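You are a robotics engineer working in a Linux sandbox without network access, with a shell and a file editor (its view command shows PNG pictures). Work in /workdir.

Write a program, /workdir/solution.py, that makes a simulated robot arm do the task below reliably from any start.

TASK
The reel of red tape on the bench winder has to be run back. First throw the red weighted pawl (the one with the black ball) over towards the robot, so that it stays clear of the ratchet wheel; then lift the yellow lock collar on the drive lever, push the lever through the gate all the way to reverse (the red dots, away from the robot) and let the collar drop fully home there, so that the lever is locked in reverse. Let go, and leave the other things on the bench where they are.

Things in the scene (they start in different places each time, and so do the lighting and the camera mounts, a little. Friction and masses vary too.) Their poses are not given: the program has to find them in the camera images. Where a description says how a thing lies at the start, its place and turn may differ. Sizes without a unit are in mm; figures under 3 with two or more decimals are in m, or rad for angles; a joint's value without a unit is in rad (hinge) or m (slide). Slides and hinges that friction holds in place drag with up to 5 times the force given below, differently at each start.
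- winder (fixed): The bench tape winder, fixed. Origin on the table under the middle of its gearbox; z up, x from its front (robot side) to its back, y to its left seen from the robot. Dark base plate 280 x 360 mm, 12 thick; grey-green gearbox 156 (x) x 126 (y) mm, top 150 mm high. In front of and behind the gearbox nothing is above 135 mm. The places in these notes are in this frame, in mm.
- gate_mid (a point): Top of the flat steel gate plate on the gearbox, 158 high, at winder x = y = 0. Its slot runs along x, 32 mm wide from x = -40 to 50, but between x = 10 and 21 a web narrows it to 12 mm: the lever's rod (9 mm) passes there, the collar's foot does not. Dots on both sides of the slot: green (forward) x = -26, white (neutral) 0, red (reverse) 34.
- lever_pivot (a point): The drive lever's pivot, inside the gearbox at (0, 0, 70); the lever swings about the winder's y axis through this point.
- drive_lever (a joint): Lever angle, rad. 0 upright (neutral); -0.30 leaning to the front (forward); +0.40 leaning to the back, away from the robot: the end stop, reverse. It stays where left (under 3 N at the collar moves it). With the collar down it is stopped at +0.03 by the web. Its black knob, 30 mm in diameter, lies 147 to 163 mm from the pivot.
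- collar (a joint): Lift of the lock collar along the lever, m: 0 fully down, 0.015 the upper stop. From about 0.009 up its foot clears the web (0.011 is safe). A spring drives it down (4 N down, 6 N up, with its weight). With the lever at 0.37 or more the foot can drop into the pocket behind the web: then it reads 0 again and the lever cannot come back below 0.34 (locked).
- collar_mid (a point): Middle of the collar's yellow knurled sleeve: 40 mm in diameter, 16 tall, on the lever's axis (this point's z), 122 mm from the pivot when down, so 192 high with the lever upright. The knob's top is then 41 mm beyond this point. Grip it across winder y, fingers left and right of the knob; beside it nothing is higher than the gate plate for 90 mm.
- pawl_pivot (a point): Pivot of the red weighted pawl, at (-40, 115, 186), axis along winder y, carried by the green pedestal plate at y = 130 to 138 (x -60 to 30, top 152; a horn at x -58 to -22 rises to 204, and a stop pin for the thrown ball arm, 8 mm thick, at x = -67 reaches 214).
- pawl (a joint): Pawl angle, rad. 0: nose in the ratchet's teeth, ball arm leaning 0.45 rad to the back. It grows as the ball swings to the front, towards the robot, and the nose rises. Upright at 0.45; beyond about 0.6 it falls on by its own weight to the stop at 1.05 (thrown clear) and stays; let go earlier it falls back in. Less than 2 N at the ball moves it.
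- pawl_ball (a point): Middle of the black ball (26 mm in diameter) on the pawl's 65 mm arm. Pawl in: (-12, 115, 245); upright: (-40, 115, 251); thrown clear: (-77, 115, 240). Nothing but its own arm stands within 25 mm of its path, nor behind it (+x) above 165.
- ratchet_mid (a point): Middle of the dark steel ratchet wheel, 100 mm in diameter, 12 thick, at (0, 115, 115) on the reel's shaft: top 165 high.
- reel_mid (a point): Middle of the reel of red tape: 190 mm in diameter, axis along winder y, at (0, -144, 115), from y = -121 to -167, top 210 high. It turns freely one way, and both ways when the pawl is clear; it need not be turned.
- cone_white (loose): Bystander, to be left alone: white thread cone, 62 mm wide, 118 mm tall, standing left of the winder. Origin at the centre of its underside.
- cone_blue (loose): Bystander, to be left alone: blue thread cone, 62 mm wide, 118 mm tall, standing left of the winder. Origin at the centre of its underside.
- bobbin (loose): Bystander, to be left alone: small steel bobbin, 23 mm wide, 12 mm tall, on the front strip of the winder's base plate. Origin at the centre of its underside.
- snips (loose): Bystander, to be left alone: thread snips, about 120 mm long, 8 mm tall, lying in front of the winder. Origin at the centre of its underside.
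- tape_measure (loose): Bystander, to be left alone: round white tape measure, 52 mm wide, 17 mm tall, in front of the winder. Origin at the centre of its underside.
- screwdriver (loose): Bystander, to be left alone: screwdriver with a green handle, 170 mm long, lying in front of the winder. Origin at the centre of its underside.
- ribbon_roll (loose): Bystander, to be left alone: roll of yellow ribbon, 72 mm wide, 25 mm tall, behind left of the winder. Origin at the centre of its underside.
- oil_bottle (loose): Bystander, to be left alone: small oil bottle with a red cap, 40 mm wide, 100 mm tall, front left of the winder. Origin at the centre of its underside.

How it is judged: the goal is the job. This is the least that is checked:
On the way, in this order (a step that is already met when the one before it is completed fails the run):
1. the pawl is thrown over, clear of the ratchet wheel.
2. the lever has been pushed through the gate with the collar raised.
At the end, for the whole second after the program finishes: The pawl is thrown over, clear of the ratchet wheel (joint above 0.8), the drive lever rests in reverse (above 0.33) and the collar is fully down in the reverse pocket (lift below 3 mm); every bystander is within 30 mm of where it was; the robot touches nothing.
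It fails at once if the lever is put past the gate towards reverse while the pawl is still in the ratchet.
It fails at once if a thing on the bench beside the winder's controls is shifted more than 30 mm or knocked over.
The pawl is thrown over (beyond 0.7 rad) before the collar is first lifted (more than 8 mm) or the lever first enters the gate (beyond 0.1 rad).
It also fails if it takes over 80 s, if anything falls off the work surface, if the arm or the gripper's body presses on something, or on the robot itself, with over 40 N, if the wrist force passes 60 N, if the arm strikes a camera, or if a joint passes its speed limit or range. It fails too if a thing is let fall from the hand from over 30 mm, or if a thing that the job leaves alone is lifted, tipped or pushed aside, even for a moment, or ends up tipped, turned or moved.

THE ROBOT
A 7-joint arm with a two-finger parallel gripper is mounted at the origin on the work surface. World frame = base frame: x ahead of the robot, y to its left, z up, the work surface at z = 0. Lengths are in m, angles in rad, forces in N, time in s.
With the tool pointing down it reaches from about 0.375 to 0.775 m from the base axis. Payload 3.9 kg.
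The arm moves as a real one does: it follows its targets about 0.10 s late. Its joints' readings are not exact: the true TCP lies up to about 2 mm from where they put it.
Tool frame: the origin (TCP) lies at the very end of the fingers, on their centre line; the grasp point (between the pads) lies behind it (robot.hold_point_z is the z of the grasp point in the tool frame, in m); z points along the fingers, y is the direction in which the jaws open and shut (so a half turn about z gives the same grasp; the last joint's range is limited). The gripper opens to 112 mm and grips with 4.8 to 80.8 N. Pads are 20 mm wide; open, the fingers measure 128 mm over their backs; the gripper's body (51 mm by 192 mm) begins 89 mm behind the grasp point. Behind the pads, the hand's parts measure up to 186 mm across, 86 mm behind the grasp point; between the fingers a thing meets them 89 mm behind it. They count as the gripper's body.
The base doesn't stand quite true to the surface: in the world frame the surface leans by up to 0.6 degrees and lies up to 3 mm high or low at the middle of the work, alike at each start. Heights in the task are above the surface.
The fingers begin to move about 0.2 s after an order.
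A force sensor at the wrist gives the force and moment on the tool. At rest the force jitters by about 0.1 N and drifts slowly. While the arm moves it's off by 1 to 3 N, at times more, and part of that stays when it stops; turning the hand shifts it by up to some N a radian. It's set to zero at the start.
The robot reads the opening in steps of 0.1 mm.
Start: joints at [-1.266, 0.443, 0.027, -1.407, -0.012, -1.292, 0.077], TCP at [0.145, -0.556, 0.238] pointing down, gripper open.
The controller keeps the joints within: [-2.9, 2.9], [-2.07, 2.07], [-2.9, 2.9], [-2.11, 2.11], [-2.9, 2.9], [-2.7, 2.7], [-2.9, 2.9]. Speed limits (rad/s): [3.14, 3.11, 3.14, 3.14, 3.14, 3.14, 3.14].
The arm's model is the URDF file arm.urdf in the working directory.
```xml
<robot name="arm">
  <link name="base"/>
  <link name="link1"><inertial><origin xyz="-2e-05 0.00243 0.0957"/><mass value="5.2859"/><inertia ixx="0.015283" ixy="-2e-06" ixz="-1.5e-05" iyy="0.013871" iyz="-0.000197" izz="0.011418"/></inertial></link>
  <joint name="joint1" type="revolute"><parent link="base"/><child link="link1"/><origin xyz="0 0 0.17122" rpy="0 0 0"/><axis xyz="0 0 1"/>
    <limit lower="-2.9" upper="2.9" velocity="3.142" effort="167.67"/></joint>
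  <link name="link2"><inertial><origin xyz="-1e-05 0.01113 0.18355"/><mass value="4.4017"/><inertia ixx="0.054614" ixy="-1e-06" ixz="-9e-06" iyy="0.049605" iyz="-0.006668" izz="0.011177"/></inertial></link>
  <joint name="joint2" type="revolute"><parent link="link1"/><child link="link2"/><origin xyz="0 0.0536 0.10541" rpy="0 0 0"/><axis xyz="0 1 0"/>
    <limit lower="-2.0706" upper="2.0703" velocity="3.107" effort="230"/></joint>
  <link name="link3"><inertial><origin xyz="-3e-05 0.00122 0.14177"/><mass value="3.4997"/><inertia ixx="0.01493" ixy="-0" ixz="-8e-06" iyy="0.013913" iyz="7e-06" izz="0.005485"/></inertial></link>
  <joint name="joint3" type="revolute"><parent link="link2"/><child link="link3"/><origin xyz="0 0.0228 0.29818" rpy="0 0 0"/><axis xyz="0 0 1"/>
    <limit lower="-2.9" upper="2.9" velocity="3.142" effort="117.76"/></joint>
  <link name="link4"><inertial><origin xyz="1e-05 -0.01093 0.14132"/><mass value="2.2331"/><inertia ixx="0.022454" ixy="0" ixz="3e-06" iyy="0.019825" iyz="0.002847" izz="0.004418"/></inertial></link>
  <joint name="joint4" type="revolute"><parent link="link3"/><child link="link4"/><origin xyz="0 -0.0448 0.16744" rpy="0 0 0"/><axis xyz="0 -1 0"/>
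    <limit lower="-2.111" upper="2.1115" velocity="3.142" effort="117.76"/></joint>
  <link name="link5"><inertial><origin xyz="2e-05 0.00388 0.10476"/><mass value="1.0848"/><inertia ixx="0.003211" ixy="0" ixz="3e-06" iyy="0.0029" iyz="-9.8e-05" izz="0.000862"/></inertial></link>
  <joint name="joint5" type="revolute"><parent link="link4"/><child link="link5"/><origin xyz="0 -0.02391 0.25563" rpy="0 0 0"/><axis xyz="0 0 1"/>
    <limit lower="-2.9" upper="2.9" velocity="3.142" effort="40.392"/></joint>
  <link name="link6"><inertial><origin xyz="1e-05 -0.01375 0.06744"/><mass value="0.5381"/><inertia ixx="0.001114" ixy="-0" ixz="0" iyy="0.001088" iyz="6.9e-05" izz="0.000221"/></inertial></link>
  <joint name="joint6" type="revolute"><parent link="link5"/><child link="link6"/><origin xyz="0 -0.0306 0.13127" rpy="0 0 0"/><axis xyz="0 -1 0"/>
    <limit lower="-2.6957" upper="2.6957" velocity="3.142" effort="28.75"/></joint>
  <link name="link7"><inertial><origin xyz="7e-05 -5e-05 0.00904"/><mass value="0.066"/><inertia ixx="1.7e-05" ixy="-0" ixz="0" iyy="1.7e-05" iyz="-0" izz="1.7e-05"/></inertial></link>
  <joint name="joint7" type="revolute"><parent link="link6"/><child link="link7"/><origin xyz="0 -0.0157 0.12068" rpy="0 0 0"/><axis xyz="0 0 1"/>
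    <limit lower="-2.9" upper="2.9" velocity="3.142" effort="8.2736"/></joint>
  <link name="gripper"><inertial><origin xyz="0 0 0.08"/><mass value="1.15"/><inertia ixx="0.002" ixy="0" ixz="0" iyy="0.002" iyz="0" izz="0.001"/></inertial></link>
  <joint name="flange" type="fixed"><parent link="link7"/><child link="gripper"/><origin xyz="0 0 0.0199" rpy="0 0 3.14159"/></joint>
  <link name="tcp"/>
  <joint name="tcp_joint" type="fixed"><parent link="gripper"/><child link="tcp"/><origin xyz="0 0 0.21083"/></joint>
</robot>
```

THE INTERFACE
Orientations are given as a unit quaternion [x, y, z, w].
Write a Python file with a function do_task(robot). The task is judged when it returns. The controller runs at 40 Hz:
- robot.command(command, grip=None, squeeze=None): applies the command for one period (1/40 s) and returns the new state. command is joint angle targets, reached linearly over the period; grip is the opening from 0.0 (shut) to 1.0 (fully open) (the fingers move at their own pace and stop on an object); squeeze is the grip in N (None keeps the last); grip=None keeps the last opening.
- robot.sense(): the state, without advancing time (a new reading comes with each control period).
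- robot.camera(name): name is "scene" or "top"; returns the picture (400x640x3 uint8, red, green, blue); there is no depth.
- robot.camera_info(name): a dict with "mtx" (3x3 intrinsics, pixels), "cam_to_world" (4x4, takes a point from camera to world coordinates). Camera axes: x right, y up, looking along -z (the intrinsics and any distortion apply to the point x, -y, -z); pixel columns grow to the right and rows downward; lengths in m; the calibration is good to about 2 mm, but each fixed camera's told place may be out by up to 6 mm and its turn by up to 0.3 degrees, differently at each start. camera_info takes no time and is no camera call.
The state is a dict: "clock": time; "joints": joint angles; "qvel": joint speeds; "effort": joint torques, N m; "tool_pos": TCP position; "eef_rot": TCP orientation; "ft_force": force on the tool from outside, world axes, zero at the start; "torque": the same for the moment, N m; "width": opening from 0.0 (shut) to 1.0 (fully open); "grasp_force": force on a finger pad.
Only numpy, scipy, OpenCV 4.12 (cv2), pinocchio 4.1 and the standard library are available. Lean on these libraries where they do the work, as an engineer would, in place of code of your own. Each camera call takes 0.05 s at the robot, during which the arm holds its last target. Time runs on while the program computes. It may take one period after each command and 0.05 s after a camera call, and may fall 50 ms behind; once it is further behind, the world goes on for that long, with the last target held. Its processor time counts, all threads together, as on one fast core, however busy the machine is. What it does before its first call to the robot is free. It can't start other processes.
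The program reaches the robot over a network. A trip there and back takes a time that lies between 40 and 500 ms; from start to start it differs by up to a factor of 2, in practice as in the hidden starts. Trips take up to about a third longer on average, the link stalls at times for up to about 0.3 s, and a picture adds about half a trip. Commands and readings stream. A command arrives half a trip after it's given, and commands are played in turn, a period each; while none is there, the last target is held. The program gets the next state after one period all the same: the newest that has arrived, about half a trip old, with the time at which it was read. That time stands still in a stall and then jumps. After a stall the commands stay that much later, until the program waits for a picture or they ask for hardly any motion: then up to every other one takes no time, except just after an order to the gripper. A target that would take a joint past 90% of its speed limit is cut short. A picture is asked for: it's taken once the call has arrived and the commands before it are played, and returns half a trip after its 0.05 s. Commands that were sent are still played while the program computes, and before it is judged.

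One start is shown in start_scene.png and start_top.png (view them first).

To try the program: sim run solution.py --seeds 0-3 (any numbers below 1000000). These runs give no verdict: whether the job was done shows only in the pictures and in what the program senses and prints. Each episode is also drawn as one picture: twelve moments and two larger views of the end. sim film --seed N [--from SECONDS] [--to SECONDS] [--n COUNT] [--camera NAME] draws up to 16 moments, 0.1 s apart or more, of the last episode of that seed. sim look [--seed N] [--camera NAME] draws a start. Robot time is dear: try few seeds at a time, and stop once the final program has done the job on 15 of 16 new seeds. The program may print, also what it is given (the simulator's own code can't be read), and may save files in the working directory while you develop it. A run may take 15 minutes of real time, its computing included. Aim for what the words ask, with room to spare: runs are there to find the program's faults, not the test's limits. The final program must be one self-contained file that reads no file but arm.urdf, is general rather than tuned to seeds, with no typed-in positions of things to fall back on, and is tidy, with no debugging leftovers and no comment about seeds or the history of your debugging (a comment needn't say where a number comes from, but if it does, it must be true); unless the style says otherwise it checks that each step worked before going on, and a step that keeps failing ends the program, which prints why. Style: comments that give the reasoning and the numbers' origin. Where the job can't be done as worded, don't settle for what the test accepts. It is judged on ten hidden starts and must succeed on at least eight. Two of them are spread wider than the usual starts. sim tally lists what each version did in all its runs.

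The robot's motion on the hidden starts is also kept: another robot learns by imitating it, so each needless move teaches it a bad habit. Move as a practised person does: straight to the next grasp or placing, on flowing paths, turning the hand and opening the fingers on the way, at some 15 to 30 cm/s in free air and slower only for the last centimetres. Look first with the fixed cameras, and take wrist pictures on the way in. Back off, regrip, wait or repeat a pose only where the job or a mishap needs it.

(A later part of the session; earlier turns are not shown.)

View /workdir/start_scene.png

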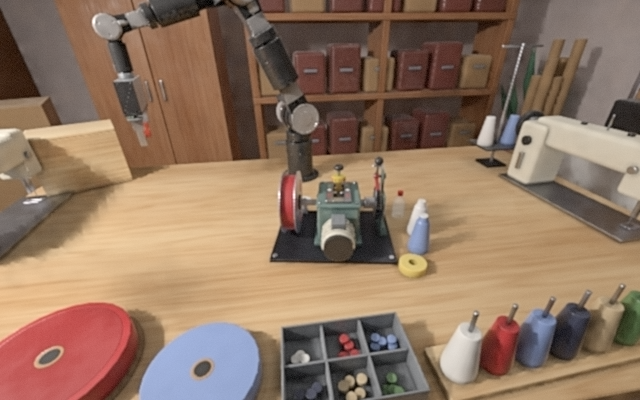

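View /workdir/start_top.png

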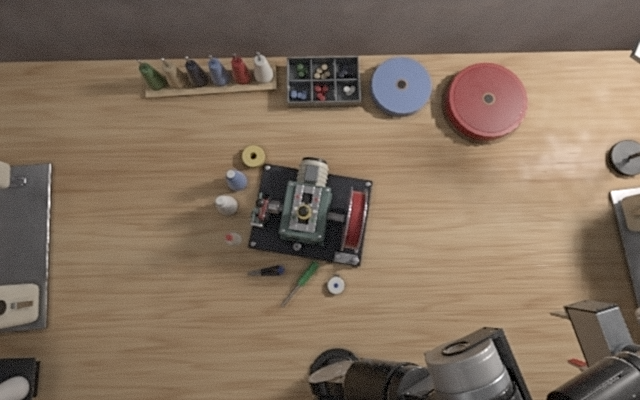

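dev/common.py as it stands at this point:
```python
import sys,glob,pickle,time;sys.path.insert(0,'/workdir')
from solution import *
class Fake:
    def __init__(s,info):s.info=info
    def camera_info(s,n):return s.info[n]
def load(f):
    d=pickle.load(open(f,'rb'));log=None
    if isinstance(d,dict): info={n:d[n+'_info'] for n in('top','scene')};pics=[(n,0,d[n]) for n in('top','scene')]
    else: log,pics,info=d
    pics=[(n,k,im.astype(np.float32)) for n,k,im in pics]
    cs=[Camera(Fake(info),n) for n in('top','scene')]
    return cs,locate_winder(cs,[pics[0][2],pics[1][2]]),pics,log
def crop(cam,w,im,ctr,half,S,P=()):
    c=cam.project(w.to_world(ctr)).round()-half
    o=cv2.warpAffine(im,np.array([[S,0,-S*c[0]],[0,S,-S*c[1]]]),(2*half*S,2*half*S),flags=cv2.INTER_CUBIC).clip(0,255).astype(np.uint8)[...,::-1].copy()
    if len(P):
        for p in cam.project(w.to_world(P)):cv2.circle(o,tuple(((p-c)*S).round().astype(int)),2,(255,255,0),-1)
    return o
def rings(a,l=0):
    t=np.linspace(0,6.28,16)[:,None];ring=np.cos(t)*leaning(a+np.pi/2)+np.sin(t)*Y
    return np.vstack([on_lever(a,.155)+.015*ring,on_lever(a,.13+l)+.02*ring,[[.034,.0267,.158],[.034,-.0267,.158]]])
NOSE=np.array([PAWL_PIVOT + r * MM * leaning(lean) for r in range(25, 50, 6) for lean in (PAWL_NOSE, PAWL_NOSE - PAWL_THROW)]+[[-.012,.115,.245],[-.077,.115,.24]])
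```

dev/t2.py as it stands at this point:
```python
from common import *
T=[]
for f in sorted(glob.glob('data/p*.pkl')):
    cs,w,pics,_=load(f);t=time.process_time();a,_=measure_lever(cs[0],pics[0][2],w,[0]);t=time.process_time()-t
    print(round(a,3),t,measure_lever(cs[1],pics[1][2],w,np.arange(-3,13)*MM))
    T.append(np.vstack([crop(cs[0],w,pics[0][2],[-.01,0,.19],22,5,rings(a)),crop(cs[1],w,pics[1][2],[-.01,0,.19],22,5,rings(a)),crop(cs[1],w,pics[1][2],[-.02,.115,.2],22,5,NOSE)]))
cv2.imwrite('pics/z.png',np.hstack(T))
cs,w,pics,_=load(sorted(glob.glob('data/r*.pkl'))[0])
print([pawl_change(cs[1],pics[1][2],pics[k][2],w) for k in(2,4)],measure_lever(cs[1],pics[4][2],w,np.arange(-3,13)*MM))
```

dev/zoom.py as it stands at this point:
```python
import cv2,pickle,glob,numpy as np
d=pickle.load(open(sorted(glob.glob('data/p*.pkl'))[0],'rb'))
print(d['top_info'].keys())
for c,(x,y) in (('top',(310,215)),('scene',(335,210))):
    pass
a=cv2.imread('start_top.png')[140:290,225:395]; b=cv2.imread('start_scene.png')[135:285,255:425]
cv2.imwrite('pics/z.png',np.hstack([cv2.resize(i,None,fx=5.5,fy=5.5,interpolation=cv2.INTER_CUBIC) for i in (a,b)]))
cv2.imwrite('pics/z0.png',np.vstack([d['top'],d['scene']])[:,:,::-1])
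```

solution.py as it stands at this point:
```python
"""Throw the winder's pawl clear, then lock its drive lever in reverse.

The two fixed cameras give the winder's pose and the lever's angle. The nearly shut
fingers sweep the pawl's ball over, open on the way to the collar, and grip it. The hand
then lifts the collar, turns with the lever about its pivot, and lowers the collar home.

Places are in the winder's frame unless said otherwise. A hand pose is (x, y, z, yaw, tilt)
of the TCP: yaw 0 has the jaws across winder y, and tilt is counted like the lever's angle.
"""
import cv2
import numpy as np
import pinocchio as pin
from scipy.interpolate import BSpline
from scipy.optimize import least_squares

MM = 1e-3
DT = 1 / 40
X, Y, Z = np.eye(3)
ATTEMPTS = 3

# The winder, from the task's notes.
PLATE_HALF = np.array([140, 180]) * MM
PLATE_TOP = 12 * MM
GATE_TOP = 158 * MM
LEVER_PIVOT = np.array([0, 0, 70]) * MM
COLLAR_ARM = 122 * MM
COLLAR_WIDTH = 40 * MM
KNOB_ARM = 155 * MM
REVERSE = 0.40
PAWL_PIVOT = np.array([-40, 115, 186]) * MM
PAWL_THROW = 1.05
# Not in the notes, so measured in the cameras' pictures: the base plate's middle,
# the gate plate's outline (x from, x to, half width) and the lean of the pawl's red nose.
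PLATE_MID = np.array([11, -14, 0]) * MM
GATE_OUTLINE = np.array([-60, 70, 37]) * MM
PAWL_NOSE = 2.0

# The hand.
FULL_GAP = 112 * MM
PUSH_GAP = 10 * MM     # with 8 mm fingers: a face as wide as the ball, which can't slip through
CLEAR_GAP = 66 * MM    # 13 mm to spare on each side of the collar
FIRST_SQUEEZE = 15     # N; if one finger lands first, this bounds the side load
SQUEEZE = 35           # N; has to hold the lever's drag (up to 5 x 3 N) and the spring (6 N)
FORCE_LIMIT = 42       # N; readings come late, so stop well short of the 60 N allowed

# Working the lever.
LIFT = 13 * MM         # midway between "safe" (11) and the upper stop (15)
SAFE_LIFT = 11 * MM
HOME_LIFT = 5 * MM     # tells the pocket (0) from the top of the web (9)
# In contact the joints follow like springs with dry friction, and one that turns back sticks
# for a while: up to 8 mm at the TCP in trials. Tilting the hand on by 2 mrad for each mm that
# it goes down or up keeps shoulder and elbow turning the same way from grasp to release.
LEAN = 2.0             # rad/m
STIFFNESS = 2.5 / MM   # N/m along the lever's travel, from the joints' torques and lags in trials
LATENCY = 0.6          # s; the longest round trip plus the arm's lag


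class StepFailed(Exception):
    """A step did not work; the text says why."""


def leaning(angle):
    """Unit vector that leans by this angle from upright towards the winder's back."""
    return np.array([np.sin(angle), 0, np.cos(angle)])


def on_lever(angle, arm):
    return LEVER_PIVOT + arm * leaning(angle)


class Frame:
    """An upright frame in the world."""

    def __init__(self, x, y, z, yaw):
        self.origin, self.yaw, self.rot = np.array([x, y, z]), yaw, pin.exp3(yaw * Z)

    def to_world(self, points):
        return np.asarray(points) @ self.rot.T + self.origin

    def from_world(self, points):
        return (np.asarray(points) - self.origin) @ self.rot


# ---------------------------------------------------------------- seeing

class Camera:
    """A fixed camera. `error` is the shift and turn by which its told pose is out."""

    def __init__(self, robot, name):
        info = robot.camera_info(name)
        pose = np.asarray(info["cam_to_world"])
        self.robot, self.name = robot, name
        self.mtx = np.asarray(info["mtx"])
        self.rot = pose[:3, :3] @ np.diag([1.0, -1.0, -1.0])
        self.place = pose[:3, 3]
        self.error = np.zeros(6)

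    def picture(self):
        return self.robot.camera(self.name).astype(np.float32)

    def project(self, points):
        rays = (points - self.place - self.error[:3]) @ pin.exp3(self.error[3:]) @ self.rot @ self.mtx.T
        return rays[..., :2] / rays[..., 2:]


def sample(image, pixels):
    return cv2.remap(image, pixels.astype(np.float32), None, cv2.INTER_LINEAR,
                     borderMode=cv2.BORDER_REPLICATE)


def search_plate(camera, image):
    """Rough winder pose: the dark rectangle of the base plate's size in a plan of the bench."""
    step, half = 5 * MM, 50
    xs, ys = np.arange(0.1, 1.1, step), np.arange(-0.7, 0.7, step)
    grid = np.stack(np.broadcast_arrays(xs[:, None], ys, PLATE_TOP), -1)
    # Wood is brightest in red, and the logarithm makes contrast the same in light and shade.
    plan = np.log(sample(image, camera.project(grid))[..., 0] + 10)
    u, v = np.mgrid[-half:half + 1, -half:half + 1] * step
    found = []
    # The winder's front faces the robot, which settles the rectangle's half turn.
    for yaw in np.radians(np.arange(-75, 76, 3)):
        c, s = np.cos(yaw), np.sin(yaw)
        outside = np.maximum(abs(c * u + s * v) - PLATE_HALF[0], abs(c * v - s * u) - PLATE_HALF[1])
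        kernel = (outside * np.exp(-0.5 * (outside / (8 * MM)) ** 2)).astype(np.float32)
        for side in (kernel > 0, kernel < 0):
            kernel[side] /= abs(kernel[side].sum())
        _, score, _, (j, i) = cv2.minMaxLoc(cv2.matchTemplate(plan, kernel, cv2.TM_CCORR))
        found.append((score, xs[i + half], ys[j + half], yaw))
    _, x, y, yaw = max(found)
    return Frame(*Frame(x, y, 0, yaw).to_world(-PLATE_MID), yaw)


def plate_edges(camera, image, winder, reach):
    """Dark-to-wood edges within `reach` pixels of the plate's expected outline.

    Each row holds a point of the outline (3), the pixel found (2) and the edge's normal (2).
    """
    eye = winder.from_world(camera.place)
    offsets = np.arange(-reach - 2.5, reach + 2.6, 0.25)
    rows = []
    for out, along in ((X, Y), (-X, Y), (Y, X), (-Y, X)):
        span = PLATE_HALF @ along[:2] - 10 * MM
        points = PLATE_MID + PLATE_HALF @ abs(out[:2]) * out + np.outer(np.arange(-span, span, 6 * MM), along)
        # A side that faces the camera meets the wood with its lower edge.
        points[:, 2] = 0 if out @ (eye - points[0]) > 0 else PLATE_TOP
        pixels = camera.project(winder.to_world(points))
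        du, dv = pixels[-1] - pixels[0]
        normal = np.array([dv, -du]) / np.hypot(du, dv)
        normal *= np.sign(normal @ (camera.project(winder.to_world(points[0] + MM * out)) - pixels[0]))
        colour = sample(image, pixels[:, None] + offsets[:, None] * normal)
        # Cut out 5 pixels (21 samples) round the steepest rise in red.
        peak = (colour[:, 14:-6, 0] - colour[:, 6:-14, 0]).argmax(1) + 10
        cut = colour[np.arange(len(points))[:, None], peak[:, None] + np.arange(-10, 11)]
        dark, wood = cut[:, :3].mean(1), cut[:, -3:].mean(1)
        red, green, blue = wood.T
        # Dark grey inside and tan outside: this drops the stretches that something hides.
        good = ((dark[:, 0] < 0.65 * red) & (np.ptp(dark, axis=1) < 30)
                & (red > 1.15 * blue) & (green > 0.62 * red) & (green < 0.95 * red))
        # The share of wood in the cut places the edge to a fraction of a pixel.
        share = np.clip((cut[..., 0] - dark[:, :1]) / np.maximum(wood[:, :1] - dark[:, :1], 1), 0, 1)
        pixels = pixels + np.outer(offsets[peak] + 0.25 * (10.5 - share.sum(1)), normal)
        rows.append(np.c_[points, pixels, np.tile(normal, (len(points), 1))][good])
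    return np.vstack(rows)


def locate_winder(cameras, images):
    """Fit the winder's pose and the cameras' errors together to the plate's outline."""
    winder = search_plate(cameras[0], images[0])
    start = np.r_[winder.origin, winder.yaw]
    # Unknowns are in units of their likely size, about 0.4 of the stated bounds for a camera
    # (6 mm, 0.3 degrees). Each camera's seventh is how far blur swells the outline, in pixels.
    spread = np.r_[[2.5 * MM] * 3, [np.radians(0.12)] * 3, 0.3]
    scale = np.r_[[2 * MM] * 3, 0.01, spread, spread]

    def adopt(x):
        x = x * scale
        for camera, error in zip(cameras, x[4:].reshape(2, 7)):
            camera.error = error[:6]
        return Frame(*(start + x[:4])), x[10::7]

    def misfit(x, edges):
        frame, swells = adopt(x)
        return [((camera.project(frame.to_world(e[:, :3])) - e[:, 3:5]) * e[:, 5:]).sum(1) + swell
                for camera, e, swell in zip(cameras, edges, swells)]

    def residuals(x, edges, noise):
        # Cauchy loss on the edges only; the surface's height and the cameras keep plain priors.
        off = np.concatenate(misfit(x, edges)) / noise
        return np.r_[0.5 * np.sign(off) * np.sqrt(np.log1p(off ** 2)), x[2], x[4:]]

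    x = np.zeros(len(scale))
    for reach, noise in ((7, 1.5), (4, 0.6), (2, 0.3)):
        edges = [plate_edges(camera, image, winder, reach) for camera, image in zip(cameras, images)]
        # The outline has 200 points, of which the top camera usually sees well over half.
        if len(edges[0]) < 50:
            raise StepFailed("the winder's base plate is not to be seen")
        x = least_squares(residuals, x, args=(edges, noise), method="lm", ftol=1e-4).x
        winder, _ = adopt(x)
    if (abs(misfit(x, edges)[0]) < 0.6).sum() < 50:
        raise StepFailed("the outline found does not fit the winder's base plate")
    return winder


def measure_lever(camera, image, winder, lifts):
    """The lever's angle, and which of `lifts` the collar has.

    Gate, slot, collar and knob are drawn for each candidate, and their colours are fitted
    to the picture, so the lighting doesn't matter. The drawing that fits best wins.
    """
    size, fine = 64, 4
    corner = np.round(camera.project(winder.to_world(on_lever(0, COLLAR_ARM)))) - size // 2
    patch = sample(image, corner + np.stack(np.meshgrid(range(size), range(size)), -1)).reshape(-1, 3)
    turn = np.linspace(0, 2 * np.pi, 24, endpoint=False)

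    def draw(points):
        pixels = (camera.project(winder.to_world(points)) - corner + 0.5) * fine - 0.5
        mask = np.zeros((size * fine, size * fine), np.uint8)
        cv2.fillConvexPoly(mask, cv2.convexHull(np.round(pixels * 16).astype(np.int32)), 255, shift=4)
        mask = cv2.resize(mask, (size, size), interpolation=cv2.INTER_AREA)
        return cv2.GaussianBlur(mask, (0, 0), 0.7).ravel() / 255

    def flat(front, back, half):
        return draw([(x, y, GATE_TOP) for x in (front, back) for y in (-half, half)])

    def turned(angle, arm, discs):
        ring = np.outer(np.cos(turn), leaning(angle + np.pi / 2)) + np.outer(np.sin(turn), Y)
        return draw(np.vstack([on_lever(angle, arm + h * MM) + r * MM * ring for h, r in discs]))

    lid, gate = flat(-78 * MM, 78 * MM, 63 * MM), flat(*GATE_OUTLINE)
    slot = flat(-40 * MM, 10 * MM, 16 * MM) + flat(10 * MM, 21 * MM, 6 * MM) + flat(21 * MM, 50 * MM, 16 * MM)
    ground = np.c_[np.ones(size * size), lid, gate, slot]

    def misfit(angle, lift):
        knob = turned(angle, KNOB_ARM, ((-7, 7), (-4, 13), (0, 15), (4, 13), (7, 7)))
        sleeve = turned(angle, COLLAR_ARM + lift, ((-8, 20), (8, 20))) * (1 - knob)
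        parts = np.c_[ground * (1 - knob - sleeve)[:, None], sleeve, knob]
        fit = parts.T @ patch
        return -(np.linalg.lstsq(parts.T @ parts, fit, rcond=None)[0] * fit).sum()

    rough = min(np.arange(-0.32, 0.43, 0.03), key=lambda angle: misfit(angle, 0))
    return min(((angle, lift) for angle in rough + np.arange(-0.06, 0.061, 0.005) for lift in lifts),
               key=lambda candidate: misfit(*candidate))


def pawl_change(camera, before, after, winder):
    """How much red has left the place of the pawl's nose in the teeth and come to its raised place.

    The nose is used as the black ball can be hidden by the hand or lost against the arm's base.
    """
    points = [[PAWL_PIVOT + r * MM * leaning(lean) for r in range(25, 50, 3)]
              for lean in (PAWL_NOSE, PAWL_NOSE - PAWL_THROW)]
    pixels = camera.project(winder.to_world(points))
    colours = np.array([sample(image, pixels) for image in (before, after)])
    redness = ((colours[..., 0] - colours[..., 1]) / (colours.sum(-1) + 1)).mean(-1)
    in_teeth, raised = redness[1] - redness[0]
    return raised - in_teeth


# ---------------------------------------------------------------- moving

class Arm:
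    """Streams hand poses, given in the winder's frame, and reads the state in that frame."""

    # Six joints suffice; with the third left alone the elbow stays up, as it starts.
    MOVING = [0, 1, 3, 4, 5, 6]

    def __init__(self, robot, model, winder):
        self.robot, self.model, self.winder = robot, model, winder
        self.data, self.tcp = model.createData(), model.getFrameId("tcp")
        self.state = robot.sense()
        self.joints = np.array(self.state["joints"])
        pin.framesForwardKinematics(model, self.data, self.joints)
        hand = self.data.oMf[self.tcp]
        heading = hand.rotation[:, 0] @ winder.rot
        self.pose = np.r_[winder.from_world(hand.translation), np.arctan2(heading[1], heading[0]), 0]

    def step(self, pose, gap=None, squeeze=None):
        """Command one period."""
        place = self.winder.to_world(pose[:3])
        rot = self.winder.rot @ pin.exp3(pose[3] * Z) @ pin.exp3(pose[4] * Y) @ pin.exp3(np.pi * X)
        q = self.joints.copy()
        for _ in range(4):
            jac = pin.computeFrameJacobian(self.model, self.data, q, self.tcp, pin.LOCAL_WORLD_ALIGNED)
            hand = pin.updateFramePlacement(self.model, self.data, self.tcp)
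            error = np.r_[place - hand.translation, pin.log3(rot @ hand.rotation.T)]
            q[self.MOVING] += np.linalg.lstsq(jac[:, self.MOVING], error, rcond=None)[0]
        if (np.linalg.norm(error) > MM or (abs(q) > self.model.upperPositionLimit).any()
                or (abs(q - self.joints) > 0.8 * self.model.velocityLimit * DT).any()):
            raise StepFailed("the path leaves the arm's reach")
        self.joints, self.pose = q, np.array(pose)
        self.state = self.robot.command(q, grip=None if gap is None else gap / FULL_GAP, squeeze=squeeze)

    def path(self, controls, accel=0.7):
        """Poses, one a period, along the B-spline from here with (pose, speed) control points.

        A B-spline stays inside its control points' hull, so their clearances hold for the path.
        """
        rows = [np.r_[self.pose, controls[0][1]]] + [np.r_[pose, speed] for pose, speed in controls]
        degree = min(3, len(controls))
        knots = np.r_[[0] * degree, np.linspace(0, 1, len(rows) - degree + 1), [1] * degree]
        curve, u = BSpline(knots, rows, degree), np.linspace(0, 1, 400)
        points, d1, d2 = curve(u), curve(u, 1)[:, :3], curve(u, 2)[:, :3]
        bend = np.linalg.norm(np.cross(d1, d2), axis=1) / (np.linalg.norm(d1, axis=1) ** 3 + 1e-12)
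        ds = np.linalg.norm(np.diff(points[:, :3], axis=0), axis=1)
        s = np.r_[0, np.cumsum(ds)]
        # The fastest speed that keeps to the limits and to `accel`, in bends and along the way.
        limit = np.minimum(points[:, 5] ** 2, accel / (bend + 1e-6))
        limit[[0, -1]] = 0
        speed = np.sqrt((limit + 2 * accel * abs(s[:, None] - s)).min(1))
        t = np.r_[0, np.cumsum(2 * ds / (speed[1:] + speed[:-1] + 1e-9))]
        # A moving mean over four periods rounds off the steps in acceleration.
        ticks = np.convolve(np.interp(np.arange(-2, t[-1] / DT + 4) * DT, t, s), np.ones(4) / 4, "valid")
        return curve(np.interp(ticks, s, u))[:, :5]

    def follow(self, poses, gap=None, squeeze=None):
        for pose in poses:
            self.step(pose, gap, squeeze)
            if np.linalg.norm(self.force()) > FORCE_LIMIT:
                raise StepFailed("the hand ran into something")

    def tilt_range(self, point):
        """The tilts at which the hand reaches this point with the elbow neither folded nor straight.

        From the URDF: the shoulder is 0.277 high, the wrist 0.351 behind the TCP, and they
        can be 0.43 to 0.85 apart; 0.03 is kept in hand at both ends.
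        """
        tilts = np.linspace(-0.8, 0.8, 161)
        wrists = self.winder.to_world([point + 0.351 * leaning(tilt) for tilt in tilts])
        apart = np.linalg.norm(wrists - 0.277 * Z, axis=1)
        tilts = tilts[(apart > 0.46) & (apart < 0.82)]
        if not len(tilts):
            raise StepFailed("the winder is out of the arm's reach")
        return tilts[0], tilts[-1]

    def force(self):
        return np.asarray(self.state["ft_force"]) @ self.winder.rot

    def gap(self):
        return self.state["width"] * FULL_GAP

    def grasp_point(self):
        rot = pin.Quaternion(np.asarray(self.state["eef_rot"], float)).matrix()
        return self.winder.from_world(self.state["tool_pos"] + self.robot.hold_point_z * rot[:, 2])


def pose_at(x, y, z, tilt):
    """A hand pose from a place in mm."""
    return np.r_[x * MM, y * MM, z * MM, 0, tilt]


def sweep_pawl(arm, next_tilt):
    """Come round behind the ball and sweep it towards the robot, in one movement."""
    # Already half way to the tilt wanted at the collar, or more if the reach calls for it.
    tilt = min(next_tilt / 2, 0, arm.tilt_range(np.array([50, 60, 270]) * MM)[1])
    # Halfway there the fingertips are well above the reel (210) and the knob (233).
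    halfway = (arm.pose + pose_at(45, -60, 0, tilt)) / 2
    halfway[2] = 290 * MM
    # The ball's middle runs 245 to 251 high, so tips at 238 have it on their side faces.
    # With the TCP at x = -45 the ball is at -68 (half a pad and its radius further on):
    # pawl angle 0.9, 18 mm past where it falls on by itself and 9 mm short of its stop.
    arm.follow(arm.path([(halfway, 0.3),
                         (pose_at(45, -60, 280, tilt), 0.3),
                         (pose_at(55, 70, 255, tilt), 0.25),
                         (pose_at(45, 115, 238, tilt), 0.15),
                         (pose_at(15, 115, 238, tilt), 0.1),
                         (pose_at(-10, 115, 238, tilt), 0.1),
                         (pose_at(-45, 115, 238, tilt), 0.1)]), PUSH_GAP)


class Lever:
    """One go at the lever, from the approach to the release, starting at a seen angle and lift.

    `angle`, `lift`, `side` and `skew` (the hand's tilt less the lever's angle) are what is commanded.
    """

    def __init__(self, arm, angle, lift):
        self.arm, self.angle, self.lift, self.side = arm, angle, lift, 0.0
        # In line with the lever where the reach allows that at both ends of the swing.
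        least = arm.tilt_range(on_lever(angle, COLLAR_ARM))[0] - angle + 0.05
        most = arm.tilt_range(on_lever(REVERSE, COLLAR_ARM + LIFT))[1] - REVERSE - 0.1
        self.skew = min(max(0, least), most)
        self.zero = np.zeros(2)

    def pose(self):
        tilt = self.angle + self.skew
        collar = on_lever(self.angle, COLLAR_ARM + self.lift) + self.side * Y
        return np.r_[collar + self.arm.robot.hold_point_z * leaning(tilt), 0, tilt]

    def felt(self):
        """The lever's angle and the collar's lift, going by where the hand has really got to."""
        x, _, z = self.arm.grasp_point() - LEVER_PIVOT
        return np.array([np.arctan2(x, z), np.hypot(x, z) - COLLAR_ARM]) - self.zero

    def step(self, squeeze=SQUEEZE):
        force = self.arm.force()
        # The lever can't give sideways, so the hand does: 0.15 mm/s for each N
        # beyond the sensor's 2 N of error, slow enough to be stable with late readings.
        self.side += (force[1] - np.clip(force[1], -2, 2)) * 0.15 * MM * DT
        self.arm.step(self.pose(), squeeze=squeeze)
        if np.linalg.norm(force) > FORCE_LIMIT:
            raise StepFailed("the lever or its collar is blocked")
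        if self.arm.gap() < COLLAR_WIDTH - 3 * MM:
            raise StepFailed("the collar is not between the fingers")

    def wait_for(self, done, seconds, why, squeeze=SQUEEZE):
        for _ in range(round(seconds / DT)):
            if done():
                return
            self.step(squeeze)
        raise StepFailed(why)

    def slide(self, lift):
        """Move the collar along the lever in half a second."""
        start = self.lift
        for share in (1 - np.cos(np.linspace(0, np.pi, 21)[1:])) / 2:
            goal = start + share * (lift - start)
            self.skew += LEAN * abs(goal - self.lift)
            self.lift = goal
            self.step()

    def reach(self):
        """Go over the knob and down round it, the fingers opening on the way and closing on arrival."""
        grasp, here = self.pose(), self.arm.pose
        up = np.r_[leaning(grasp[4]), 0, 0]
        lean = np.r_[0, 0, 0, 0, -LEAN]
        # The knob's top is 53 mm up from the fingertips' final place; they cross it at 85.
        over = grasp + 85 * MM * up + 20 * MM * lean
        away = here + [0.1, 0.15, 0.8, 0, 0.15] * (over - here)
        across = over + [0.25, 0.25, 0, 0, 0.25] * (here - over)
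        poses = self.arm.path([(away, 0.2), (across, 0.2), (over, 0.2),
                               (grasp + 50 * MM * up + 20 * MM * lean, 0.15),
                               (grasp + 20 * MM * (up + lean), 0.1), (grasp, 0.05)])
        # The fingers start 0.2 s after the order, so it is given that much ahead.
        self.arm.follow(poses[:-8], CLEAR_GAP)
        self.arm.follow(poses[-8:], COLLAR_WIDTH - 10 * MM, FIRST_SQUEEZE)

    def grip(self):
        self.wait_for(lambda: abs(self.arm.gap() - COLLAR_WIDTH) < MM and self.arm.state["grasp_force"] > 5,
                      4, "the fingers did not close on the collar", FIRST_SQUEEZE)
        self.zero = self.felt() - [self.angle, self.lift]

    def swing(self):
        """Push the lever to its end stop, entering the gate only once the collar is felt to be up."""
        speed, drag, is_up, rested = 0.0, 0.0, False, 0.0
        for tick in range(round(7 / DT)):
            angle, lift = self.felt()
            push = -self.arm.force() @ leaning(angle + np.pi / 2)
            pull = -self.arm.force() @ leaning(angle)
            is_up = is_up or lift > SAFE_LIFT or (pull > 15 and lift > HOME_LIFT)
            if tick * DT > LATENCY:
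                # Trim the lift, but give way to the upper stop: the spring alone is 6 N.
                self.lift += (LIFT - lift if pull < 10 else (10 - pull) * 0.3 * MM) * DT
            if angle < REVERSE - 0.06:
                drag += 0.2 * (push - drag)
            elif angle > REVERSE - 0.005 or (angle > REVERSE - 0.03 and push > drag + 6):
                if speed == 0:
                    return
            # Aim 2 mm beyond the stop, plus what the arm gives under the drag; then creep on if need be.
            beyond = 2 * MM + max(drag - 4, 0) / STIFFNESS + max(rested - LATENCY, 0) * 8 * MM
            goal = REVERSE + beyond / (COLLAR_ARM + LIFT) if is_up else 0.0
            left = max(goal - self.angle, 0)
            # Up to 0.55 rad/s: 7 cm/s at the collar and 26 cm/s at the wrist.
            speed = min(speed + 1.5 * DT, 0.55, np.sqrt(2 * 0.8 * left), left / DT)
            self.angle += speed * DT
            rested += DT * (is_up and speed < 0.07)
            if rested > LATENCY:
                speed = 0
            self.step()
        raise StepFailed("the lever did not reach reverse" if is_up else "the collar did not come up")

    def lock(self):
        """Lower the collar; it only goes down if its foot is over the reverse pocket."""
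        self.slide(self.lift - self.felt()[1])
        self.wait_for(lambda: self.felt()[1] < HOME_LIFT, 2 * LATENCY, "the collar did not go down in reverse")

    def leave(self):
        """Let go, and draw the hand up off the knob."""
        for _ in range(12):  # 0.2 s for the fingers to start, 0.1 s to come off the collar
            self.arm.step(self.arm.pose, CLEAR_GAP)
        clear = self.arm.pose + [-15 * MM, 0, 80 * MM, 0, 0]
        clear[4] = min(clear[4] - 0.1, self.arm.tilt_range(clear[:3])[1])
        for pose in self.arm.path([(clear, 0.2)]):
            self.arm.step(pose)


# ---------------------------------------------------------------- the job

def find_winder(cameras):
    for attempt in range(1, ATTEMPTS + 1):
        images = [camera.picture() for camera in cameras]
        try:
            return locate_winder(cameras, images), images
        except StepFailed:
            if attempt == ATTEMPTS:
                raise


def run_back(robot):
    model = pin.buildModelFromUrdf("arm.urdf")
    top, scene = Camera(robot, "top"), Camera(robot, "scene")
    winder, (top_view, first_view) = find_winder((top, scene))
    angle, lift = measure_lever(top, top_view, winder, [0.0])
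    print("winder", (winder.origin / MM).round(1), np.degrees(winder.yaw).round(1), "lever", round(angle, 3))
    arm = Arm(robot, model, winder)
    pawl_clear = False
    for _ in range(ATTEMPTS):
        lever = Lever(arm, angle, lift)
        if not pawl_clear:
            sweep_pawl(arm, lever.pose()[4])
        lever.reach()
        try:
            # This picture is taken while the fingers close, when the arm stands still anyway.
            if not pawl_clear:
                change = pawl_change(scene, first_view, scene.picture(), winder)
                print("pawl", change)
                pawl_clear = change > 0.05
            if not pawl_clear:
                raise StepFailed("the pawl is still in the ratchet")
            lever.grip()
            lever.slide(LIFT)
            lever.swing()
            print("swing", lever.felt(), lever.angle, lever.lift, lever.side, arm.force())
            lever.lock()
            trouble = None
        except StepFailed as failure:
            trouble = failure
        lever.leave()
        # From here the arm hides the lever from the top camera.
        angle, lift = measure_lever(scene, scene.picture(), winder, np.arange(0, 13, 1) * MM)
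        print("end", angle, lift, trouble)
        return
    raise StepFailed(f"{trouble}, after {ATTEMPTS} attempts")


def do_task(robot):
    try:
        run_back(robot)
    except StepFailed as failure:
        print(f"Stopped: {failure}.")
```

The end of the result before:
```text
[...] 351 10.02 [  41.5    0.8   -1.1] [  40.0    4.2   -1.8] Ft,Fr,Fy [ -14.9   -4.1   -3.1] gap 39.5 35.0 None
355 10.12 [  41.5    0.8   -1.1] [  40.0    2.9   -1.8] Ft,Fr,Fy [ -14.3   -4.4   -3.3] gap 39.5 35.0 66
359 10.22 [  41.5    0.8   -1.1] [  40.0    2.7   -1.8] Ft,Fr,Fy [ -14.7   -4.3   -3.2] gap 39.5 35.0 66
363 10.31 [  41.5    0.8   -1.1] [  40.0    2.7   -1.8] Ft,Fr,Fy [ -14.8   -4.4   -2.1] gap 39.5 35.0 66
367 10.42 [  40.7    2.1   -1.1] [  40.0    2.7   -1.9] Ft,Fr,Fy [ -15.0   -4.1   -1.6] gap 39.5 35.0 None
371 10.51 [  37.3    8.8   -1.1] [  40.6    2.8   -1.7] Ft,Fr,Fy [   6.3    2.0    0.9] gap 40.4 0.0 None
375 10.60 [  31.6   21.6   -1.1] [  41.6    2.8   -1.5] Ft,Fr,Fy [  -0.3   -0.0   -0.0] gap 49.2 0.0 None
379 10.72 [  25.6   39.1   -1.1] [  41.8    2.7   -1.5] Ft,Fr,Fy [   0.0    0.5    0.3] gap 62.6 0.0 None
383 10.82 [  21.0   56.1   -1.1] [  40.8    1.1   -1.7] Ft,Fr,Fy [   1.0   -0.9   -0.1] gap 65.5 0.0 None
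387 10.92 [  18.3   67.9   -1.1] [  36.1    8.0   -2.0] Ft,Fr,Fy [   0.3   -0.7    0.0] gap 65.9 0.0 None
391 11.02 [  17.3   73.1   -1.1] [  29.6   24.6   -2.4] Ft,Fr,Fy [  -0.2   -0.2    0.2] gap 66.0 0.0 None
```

```bash
cd /workdir; cat > dev/t3.py <<'E'
from common import *
T=[]
for f in sorted(glob.glob('data/r*.pkl'))[:4]:
    cs,w,pics,_=load(f);im=[p[2] for p in pics if p[0]=='scene'][-1]
    T.append(np.vstack([crop(cs[1],w,im,[0,0,.19],32,7),crop(cs[1],w,im,[.04,0,.18],20,11,rings(.4))[:448,:448].repeat(1,0)[np.r_[0:440,[0]*8]][:,np.r_[0:440,[0]*8]]]))
cv2.imwrite('pics/z.png',np.hstack(T))
E
python dev/t3.py
```

View /workdir/pics/z.png

View /workdir/pics/film_12_2.png

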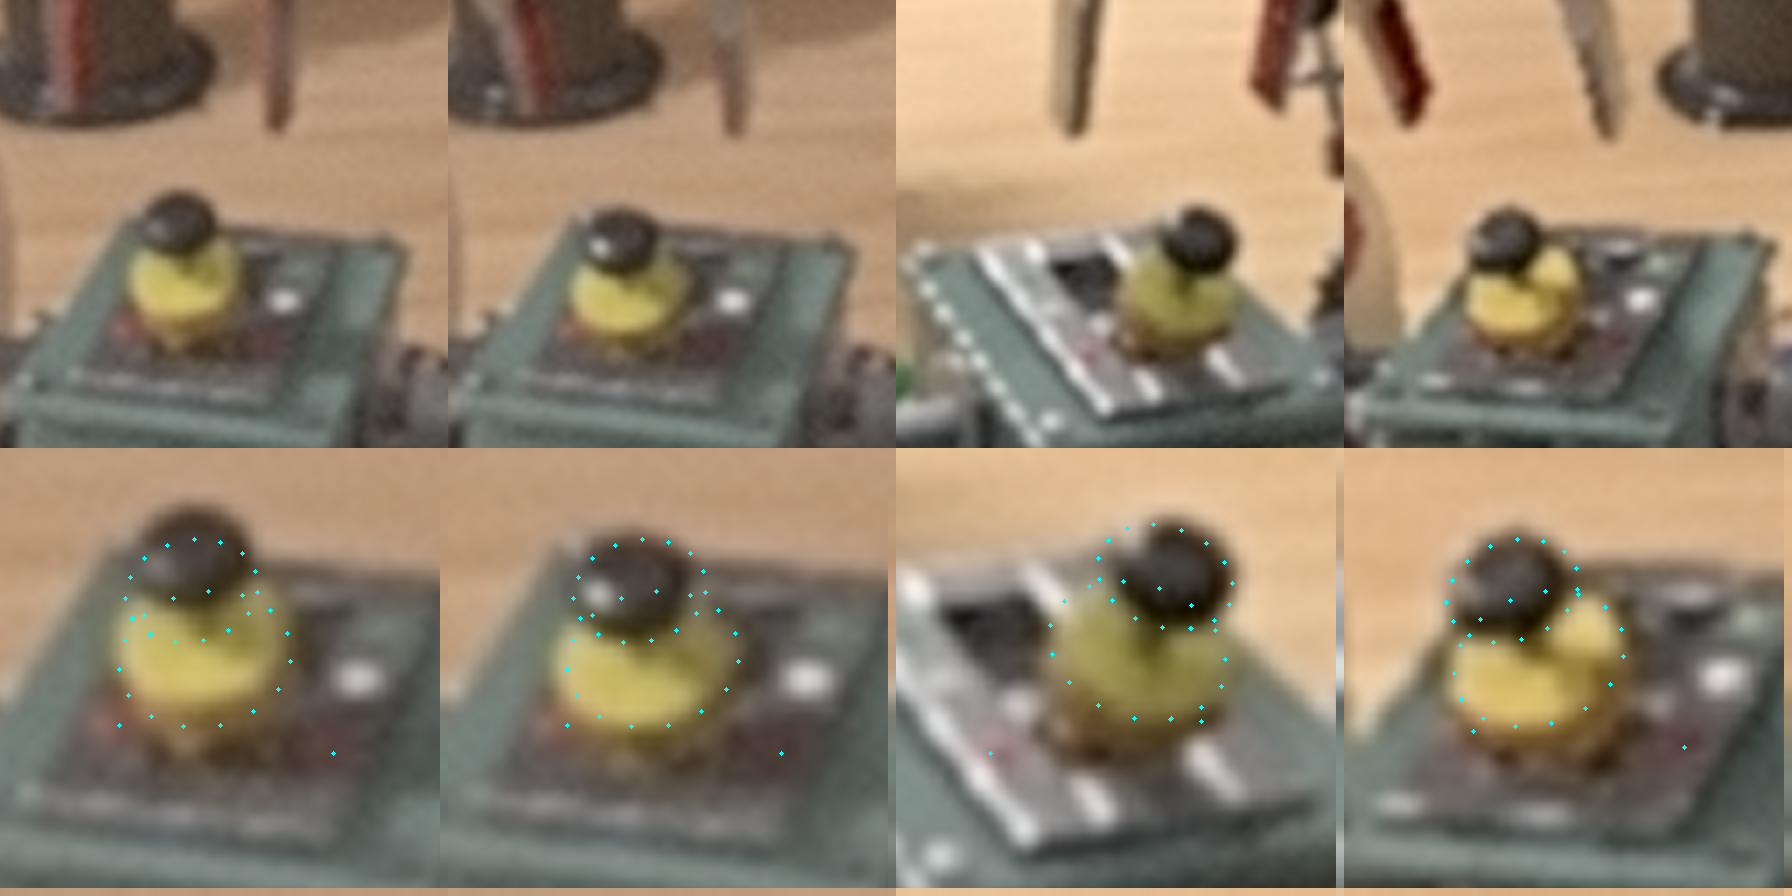

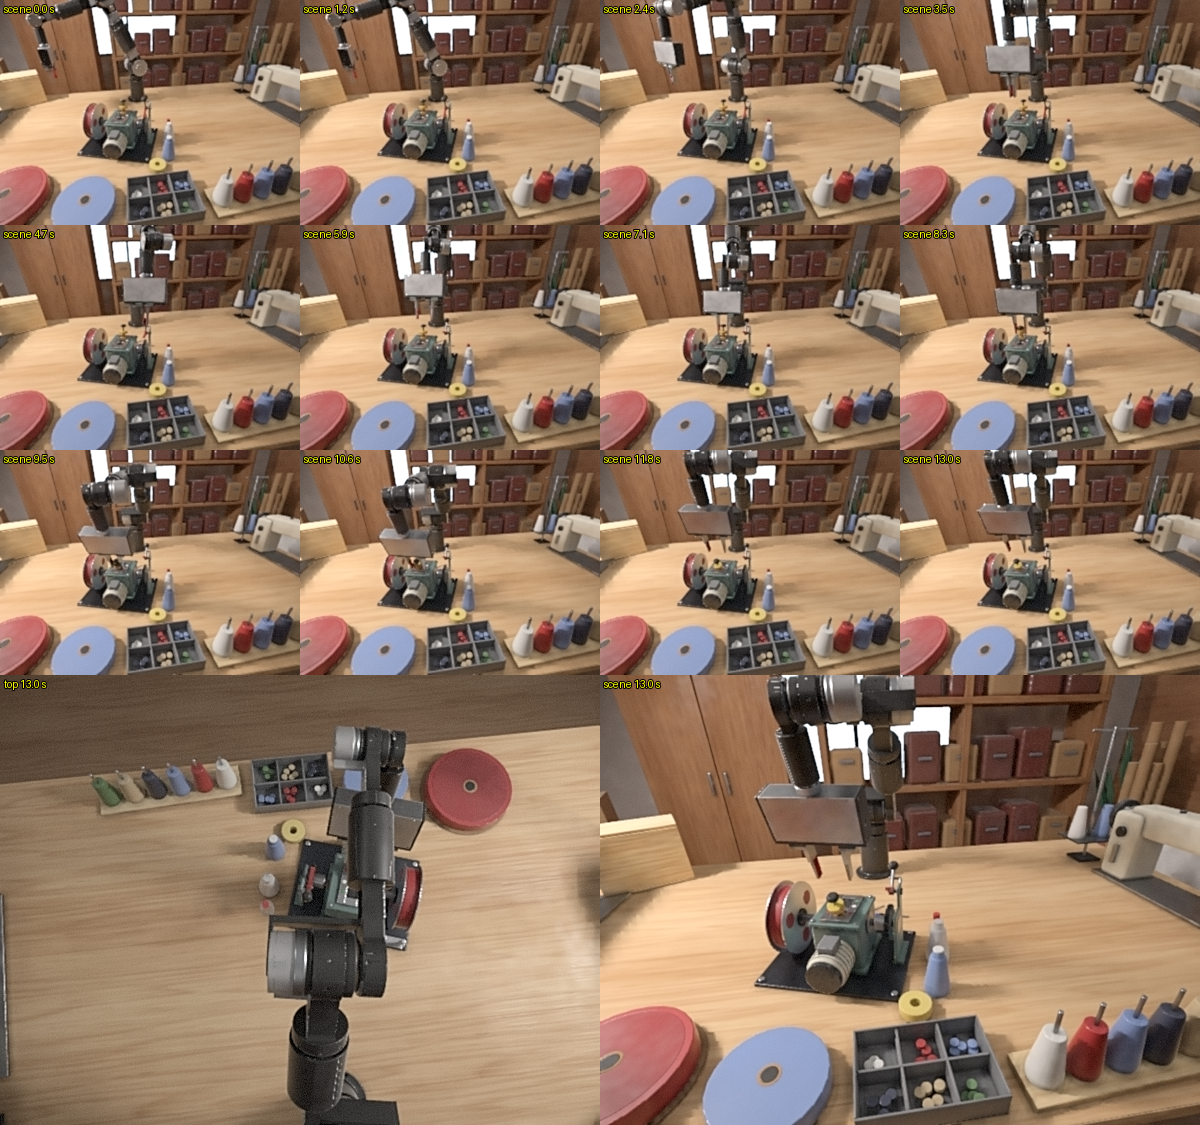

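```bash
cd /workdir; python - <<'E'
s=open('solution.py').read()
def rep(a,b):
    global s
    assert s.count(a)==1,a
    s=s.replace(a,b)
rep('''def measure_lever(camera, image, winder, lifts):
    """The lever's angle, and which of `lifts` the collar has.
''','''def measure_lever(camera, image, winder, least_angle, lifts):
    """The lever's angle, from `least_angle` up, and which of `lifts` the collar has.
''')
rep('''    ground = np.c_[np.ones(size * size), lid, gate, slot]
''','''    ground = np.c_[np.ones(size * size), lid, gate, slot]
    # Further out than the gearbox's top there is clutter that the drawing knows nothing of.
    near = flat(-90 * MM, 78 * MM, 70 * MM) > 0.5
''')
rep('''        parts = np.c_[ground * (1 - knob - sleeve)[:, None], sleeve, knob]
        fit = parts.T @ patch
''','''        face = turned(angle, COLLAR_ARM + lift, ((8, 20),)) * (1 - knob)
        parts = np.c_[ground * (1 - knob - sleeve)[:, None], sleeve, face, knob][near]
        fit = parts.T @ patch[near]
''')
rep("np.arange(-0.32, 0.43, 0.03), key","np.arange(least_angle, 0.43, 0.03), key")
rep("PAWL_NOSE = 2.0","PAWL_NOSE = 1.95")
rep('''                # Trim the lift, but give way to the upper stop: the spring alone is 6 N.
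                self.lift += (LIFT - lift if pull < 10 else (10 - pull) * 0.3 * MM) * DT''','''                # Make up any lift that is missing, but give way to the upper stop: the spring alone is 6 N.
                self.lift += (max(LIFT - lift, 0) if pull < 10 else (10 - pull) * 0.3 * MM) * DT''')
rep('''        self.slide(self.lift - self.felt()[1])
''','''        self.slide(-2 * MM)  # joint friction leaves the hand 2 to 3 mm above its target here
''')
open('solution.py','w').write(s)
E
cat > dev/t2.py <<'E'
from common import *
for f in sorted(glob.glob('data/[pr]*.pkl')):
    cs,w,pics,log=load(f);a,_=measure_lever(cs[0],pics[0][2],w,-.32,[0]);t=time.process_time()
    e=measure_lever(cs[1],pics[-1 if pics[-1][0]=='scene' else -2][2],w,.15,np.arange(-4,15,2)*MM) if log else None
    print(round(a,3),e and np.round(e,3),time.process_time()-t)
E
python dev/t2.py
```

```text
-0.06 None 6.19200000000486e-05
-0.255 None 2.662000000008824e-05
-0.12 None 2.8340000000071086e-05
-0.28 None 3.724900000001696e-05
-0.21 None 2.8687999999998937e-05
-0.03 None 3.053099999972275e-05
-0.245 None 8.49550000001642e-05
-0.19 None 3.635500000020997e-05
-0.06 [0.36  0.002] 0.49417810200000023
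-0.06 [0.415 0.004] 0.5025632050000004
-0.205 [ 0.42  -0.004] 0.5034259040000002
-0.28 [0.415 0.004] 0.5272226599999996
```

```bash
cd /workdir; python - <<'E'
s=open('solution.py').read()
def rep(a,b):
    global s
    assert s.count(a)==1,a
    s=s.replace(a,b)
rep('''def measure_lever(camera, image, winder, least_angle, lifts):
    """The lever's angle, from `least_angle` up, and which of `lifts` the collar has.
''','''def measure_lever(camera, image, winder, least_angle):
    """The angle, from `least_angle` up, of the lever when nothing holds it.
''')
rep('''    def misfit(angle, lift):
''','''    def misfit(angle):
        collar = COLLAR_ARM + resting_lift(angle)
''')
rep("COLLAR_ARM + lift, ((-8, 20), (8, 20))","collar, ((-8, 20), (8, 20))")
rep("COLLAR_ARM + lift, ((8, 20),)","collar, ((8, 20),)")
a=s.index("    rough = min(");b=s.index("def pawl_change")
s=s[:a]+'''    rough = min(np.arange(least_angle, REVERSE + 0.03, 0.03), key=misfit)
    return min(rough + np.arange(-0.03, 0.031, 0.005), key=misfit)


'''+s[b:]
rep('''class Frame:''','''def resting_lift(angle):
    """The collar's lift when let go: its spring takes it down unless its foot is on the web."""
    return WEB_LIFT if WEB_FROM < angle < POCKET_FROM else 0.0


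class Frame:''')
rep('''REVERSE = 0.40
''','''FORWARD, WEB_FROM, POCKET_FROM, REVERSE = -0.30, 0.03, 0.37, 0.40
WEB_LIFT = 9 * MM
''')
rep("starting at a seen angle and lift.","starting at a known lever angle.")
rep('''    def __init__(self, arm, angle, lift):
        self.arm, self.angle, self.lift, self.side = arm, angle, lift, 0.0''','''    def __init__(self, arm, angle):
        self.arm, self.angle, self.lift, self.side = arm, angle, resting_lift(angle), 0.0''')
rep("(angle > REVERSE - 0.03 and push","(angle > POCKET_FROM and push")
a=s.index("    angle, lift = measure_lever(top");b=s.index("def do_task")
s=s[:a]+'''    angle = measure_lever(top, top_view, winder, FORWARD)
    print(f"Winder at {(winder.origin / MM).round()} mm, turned {winder.yaw:.2f} rad; lever at {angle:.3f} rad.")
    arm = Arm(robot, model, winder)
    pawl_clear = False
    for _ in range(ATTEMPTS):
        lever = Lever(arm, angle)
        if not pawl_clear:
            sweep_pawl(arm, lever.pose()[4])
        lever.reach()
        try:
            if not pawl_clear:
                # This picture is taken while the fingers close, when the arm stands still anyway.
                change = pawl_change(scene, first_view, scene.picture(), winder)
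                pawl_clear = change > PAWL_CHANGE
                if not pawl_clear:
                    raise StepFailed("the pawl is still in the ratchet")
                print(f"Pawl seen thrown (change of colour {change:.2f}).")
            lever.grip()
            lever.slide(LIFT)
            lever.swing()
            lever.lock()
        except StepFailed as failure:
            trouble = failure
            # The lever stays where the hand leaves it.
            if lever.gripped:
                angle = np.clip(lever.felt()[0], FORWARD, REVERSE)
            lever.leave()
        else:
            lever.leave()
            # The arm now hides the lever from the top camera, but it leans towards the other one.
            angle = measure_lever(scene, scene.picture(), winder, REVERSE / 2)
            if angle >= POCKET_FROM:
                print(f"Done: lever seen at {angle:.3f} rad with the collar down.")
                return
            trouble = f"the lever was seen short of reverse, at {angle:.2f} rad"
        print(f"Attempt failed: {trouble}.")
    raise StepFailed(f"{trouble}, after {ATTEMPTS} attempts")


'''+s[b:]
rep("        self.zero = np.zeros(2)\n","        self.gripped, self.zero = False, np.zeros(2)\n")
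rep("        self.zero = self.felt() - [self.angle, self.lift]","        self.gripped, self.zero = True, self.felt() - [self.angle, self.lift]")
rep("PAWL_NOSE = 1.95\n","PAWL_NOSE = 1.95\nPAWL_CHANGE = 0.05     # pawl_change() gave 0.12 or more for a thrown pawl in trials; unmoved is 0\n")
open('solution.py','w').write(s)
E
cat > dev/t2.py <<'E'
from common import *
for f in sorted(glob.glob('data/[pr]*.pkl')):
    cs,w,pics,log=load(f);a=measure_lever(cs[0],pics[0][2],w,-.3);t=time.process_time()
    e=measure_lever(cs[1],pics[-1 if pics[-1][0]=='scene' else -2][2],w,.2) if log else None
    print(round(a,3),e and np.round(e,3),time.process_time()-t)
E
python dev/t2.py
cat > dev/reach.py <<'E'
# kinematic dry run over a wide range of winder poses with a perfect delayed follower
from common import *
import itertools,collections
m=pin.buildModelFromUrdf('arm.urdf');d=m.createData();tcp=m.getFrameId('tcp')
class Rb:
    hold_point_z=-.0115
    def __init__(s,lag):s.Q=[np.array([-1.266,.443,.027,-1.407,-.012,-1.292,.077])]*lag;s.lag=lag;s.g=1;s.P=[]
    def sense(s):
        q=s.Q[-s.lag];pin.framesForwardKinematics(m,d,q);M=d.oMf[tcp];s.P.append(M.translation.copy())
        return dict(joints=q,tool_pos=M.translation.copy(),eef_rot=pin.Quaternion(M.rotation).coeffs().copy(),ft_force=np.zeros(3),width=40/112,grasp_force=15)
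    def command(s,q,grip=None,squeeze=None):s.Q.append(q);return s.sense()
mx=0;worst=collections.defaultdict(lambda:9)
for x,y,yaw,a in itertools.product((.46,.52,.6,.66,.72),(-.24,0,.24),(-.7,0,.7),(-.3,0.02)):
    r=Rb(16);w=Frame(x,y,0,yaw);arm=Arm(r,m,w);ph='init'
    try:
        L=Lever(arm,a);sk=L.skew
        for ph,f in(('sweep',lambda:sweep_pawl(arm,L.pose()[4])),('reach',L.reach),('grip',L.grip),('lift',lambda:L.slide(LIFT)),('swing',L.swing),('lock',L.lock),('leave',L.leave)):f()
        v=abs(np.diff(r.Q,axis=0)).max()*40;mx=max(mx,v)
        P=w.from_world(r.P);k=(P[:,1]<-100*MM)&(P[:,1]>-200*MM);worst['reel']=min(worst['reel'],P[k,2].min())
        if v>1.5 or abs(sk)>.25:print(x,y,yaw,a,'skew',round(sk,2),'v',round(v,2),len(r.Q)/40)
    except StepFailed as e:print(x,y,yaw,a,ph,e)
print(mx,worst)
E
python dev/reach.py
```

```text
-0.06 None 5.6725999999951426e-05
-0.255 None 4.832399999998849e-05
-0.12 None 2.9700000000021376e-05
-0.28 None 2.9845000000250366e-05
-0.21 None 2.93099999999491e-05
-0.03 None 2.613100000026236e-05
-0.245 None 3.6904999999975985e-05
-0.19 None 3.386600000032658e-05
-0.06 0.37 0.04036518599999983
-0.06 0.41 0.04993972999999974
-0.205 0.415 0.04885427900000039
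-0.28 0.41 0.05411201700000001
Traceback (most recent call last):
  File "/workdir/dev/reach.py", line 19, in <module>
    P=w.from_world(r.P);k=(P[:,1]<-100*MM)&(P[:,1]>-200*MM);worst['reel']=min(worst['reel'],P[k,2].min())
                                                                                            ~~~~~~~~~~^^
ValueError: zero-size array to reduction operation minimum which has no identity
```

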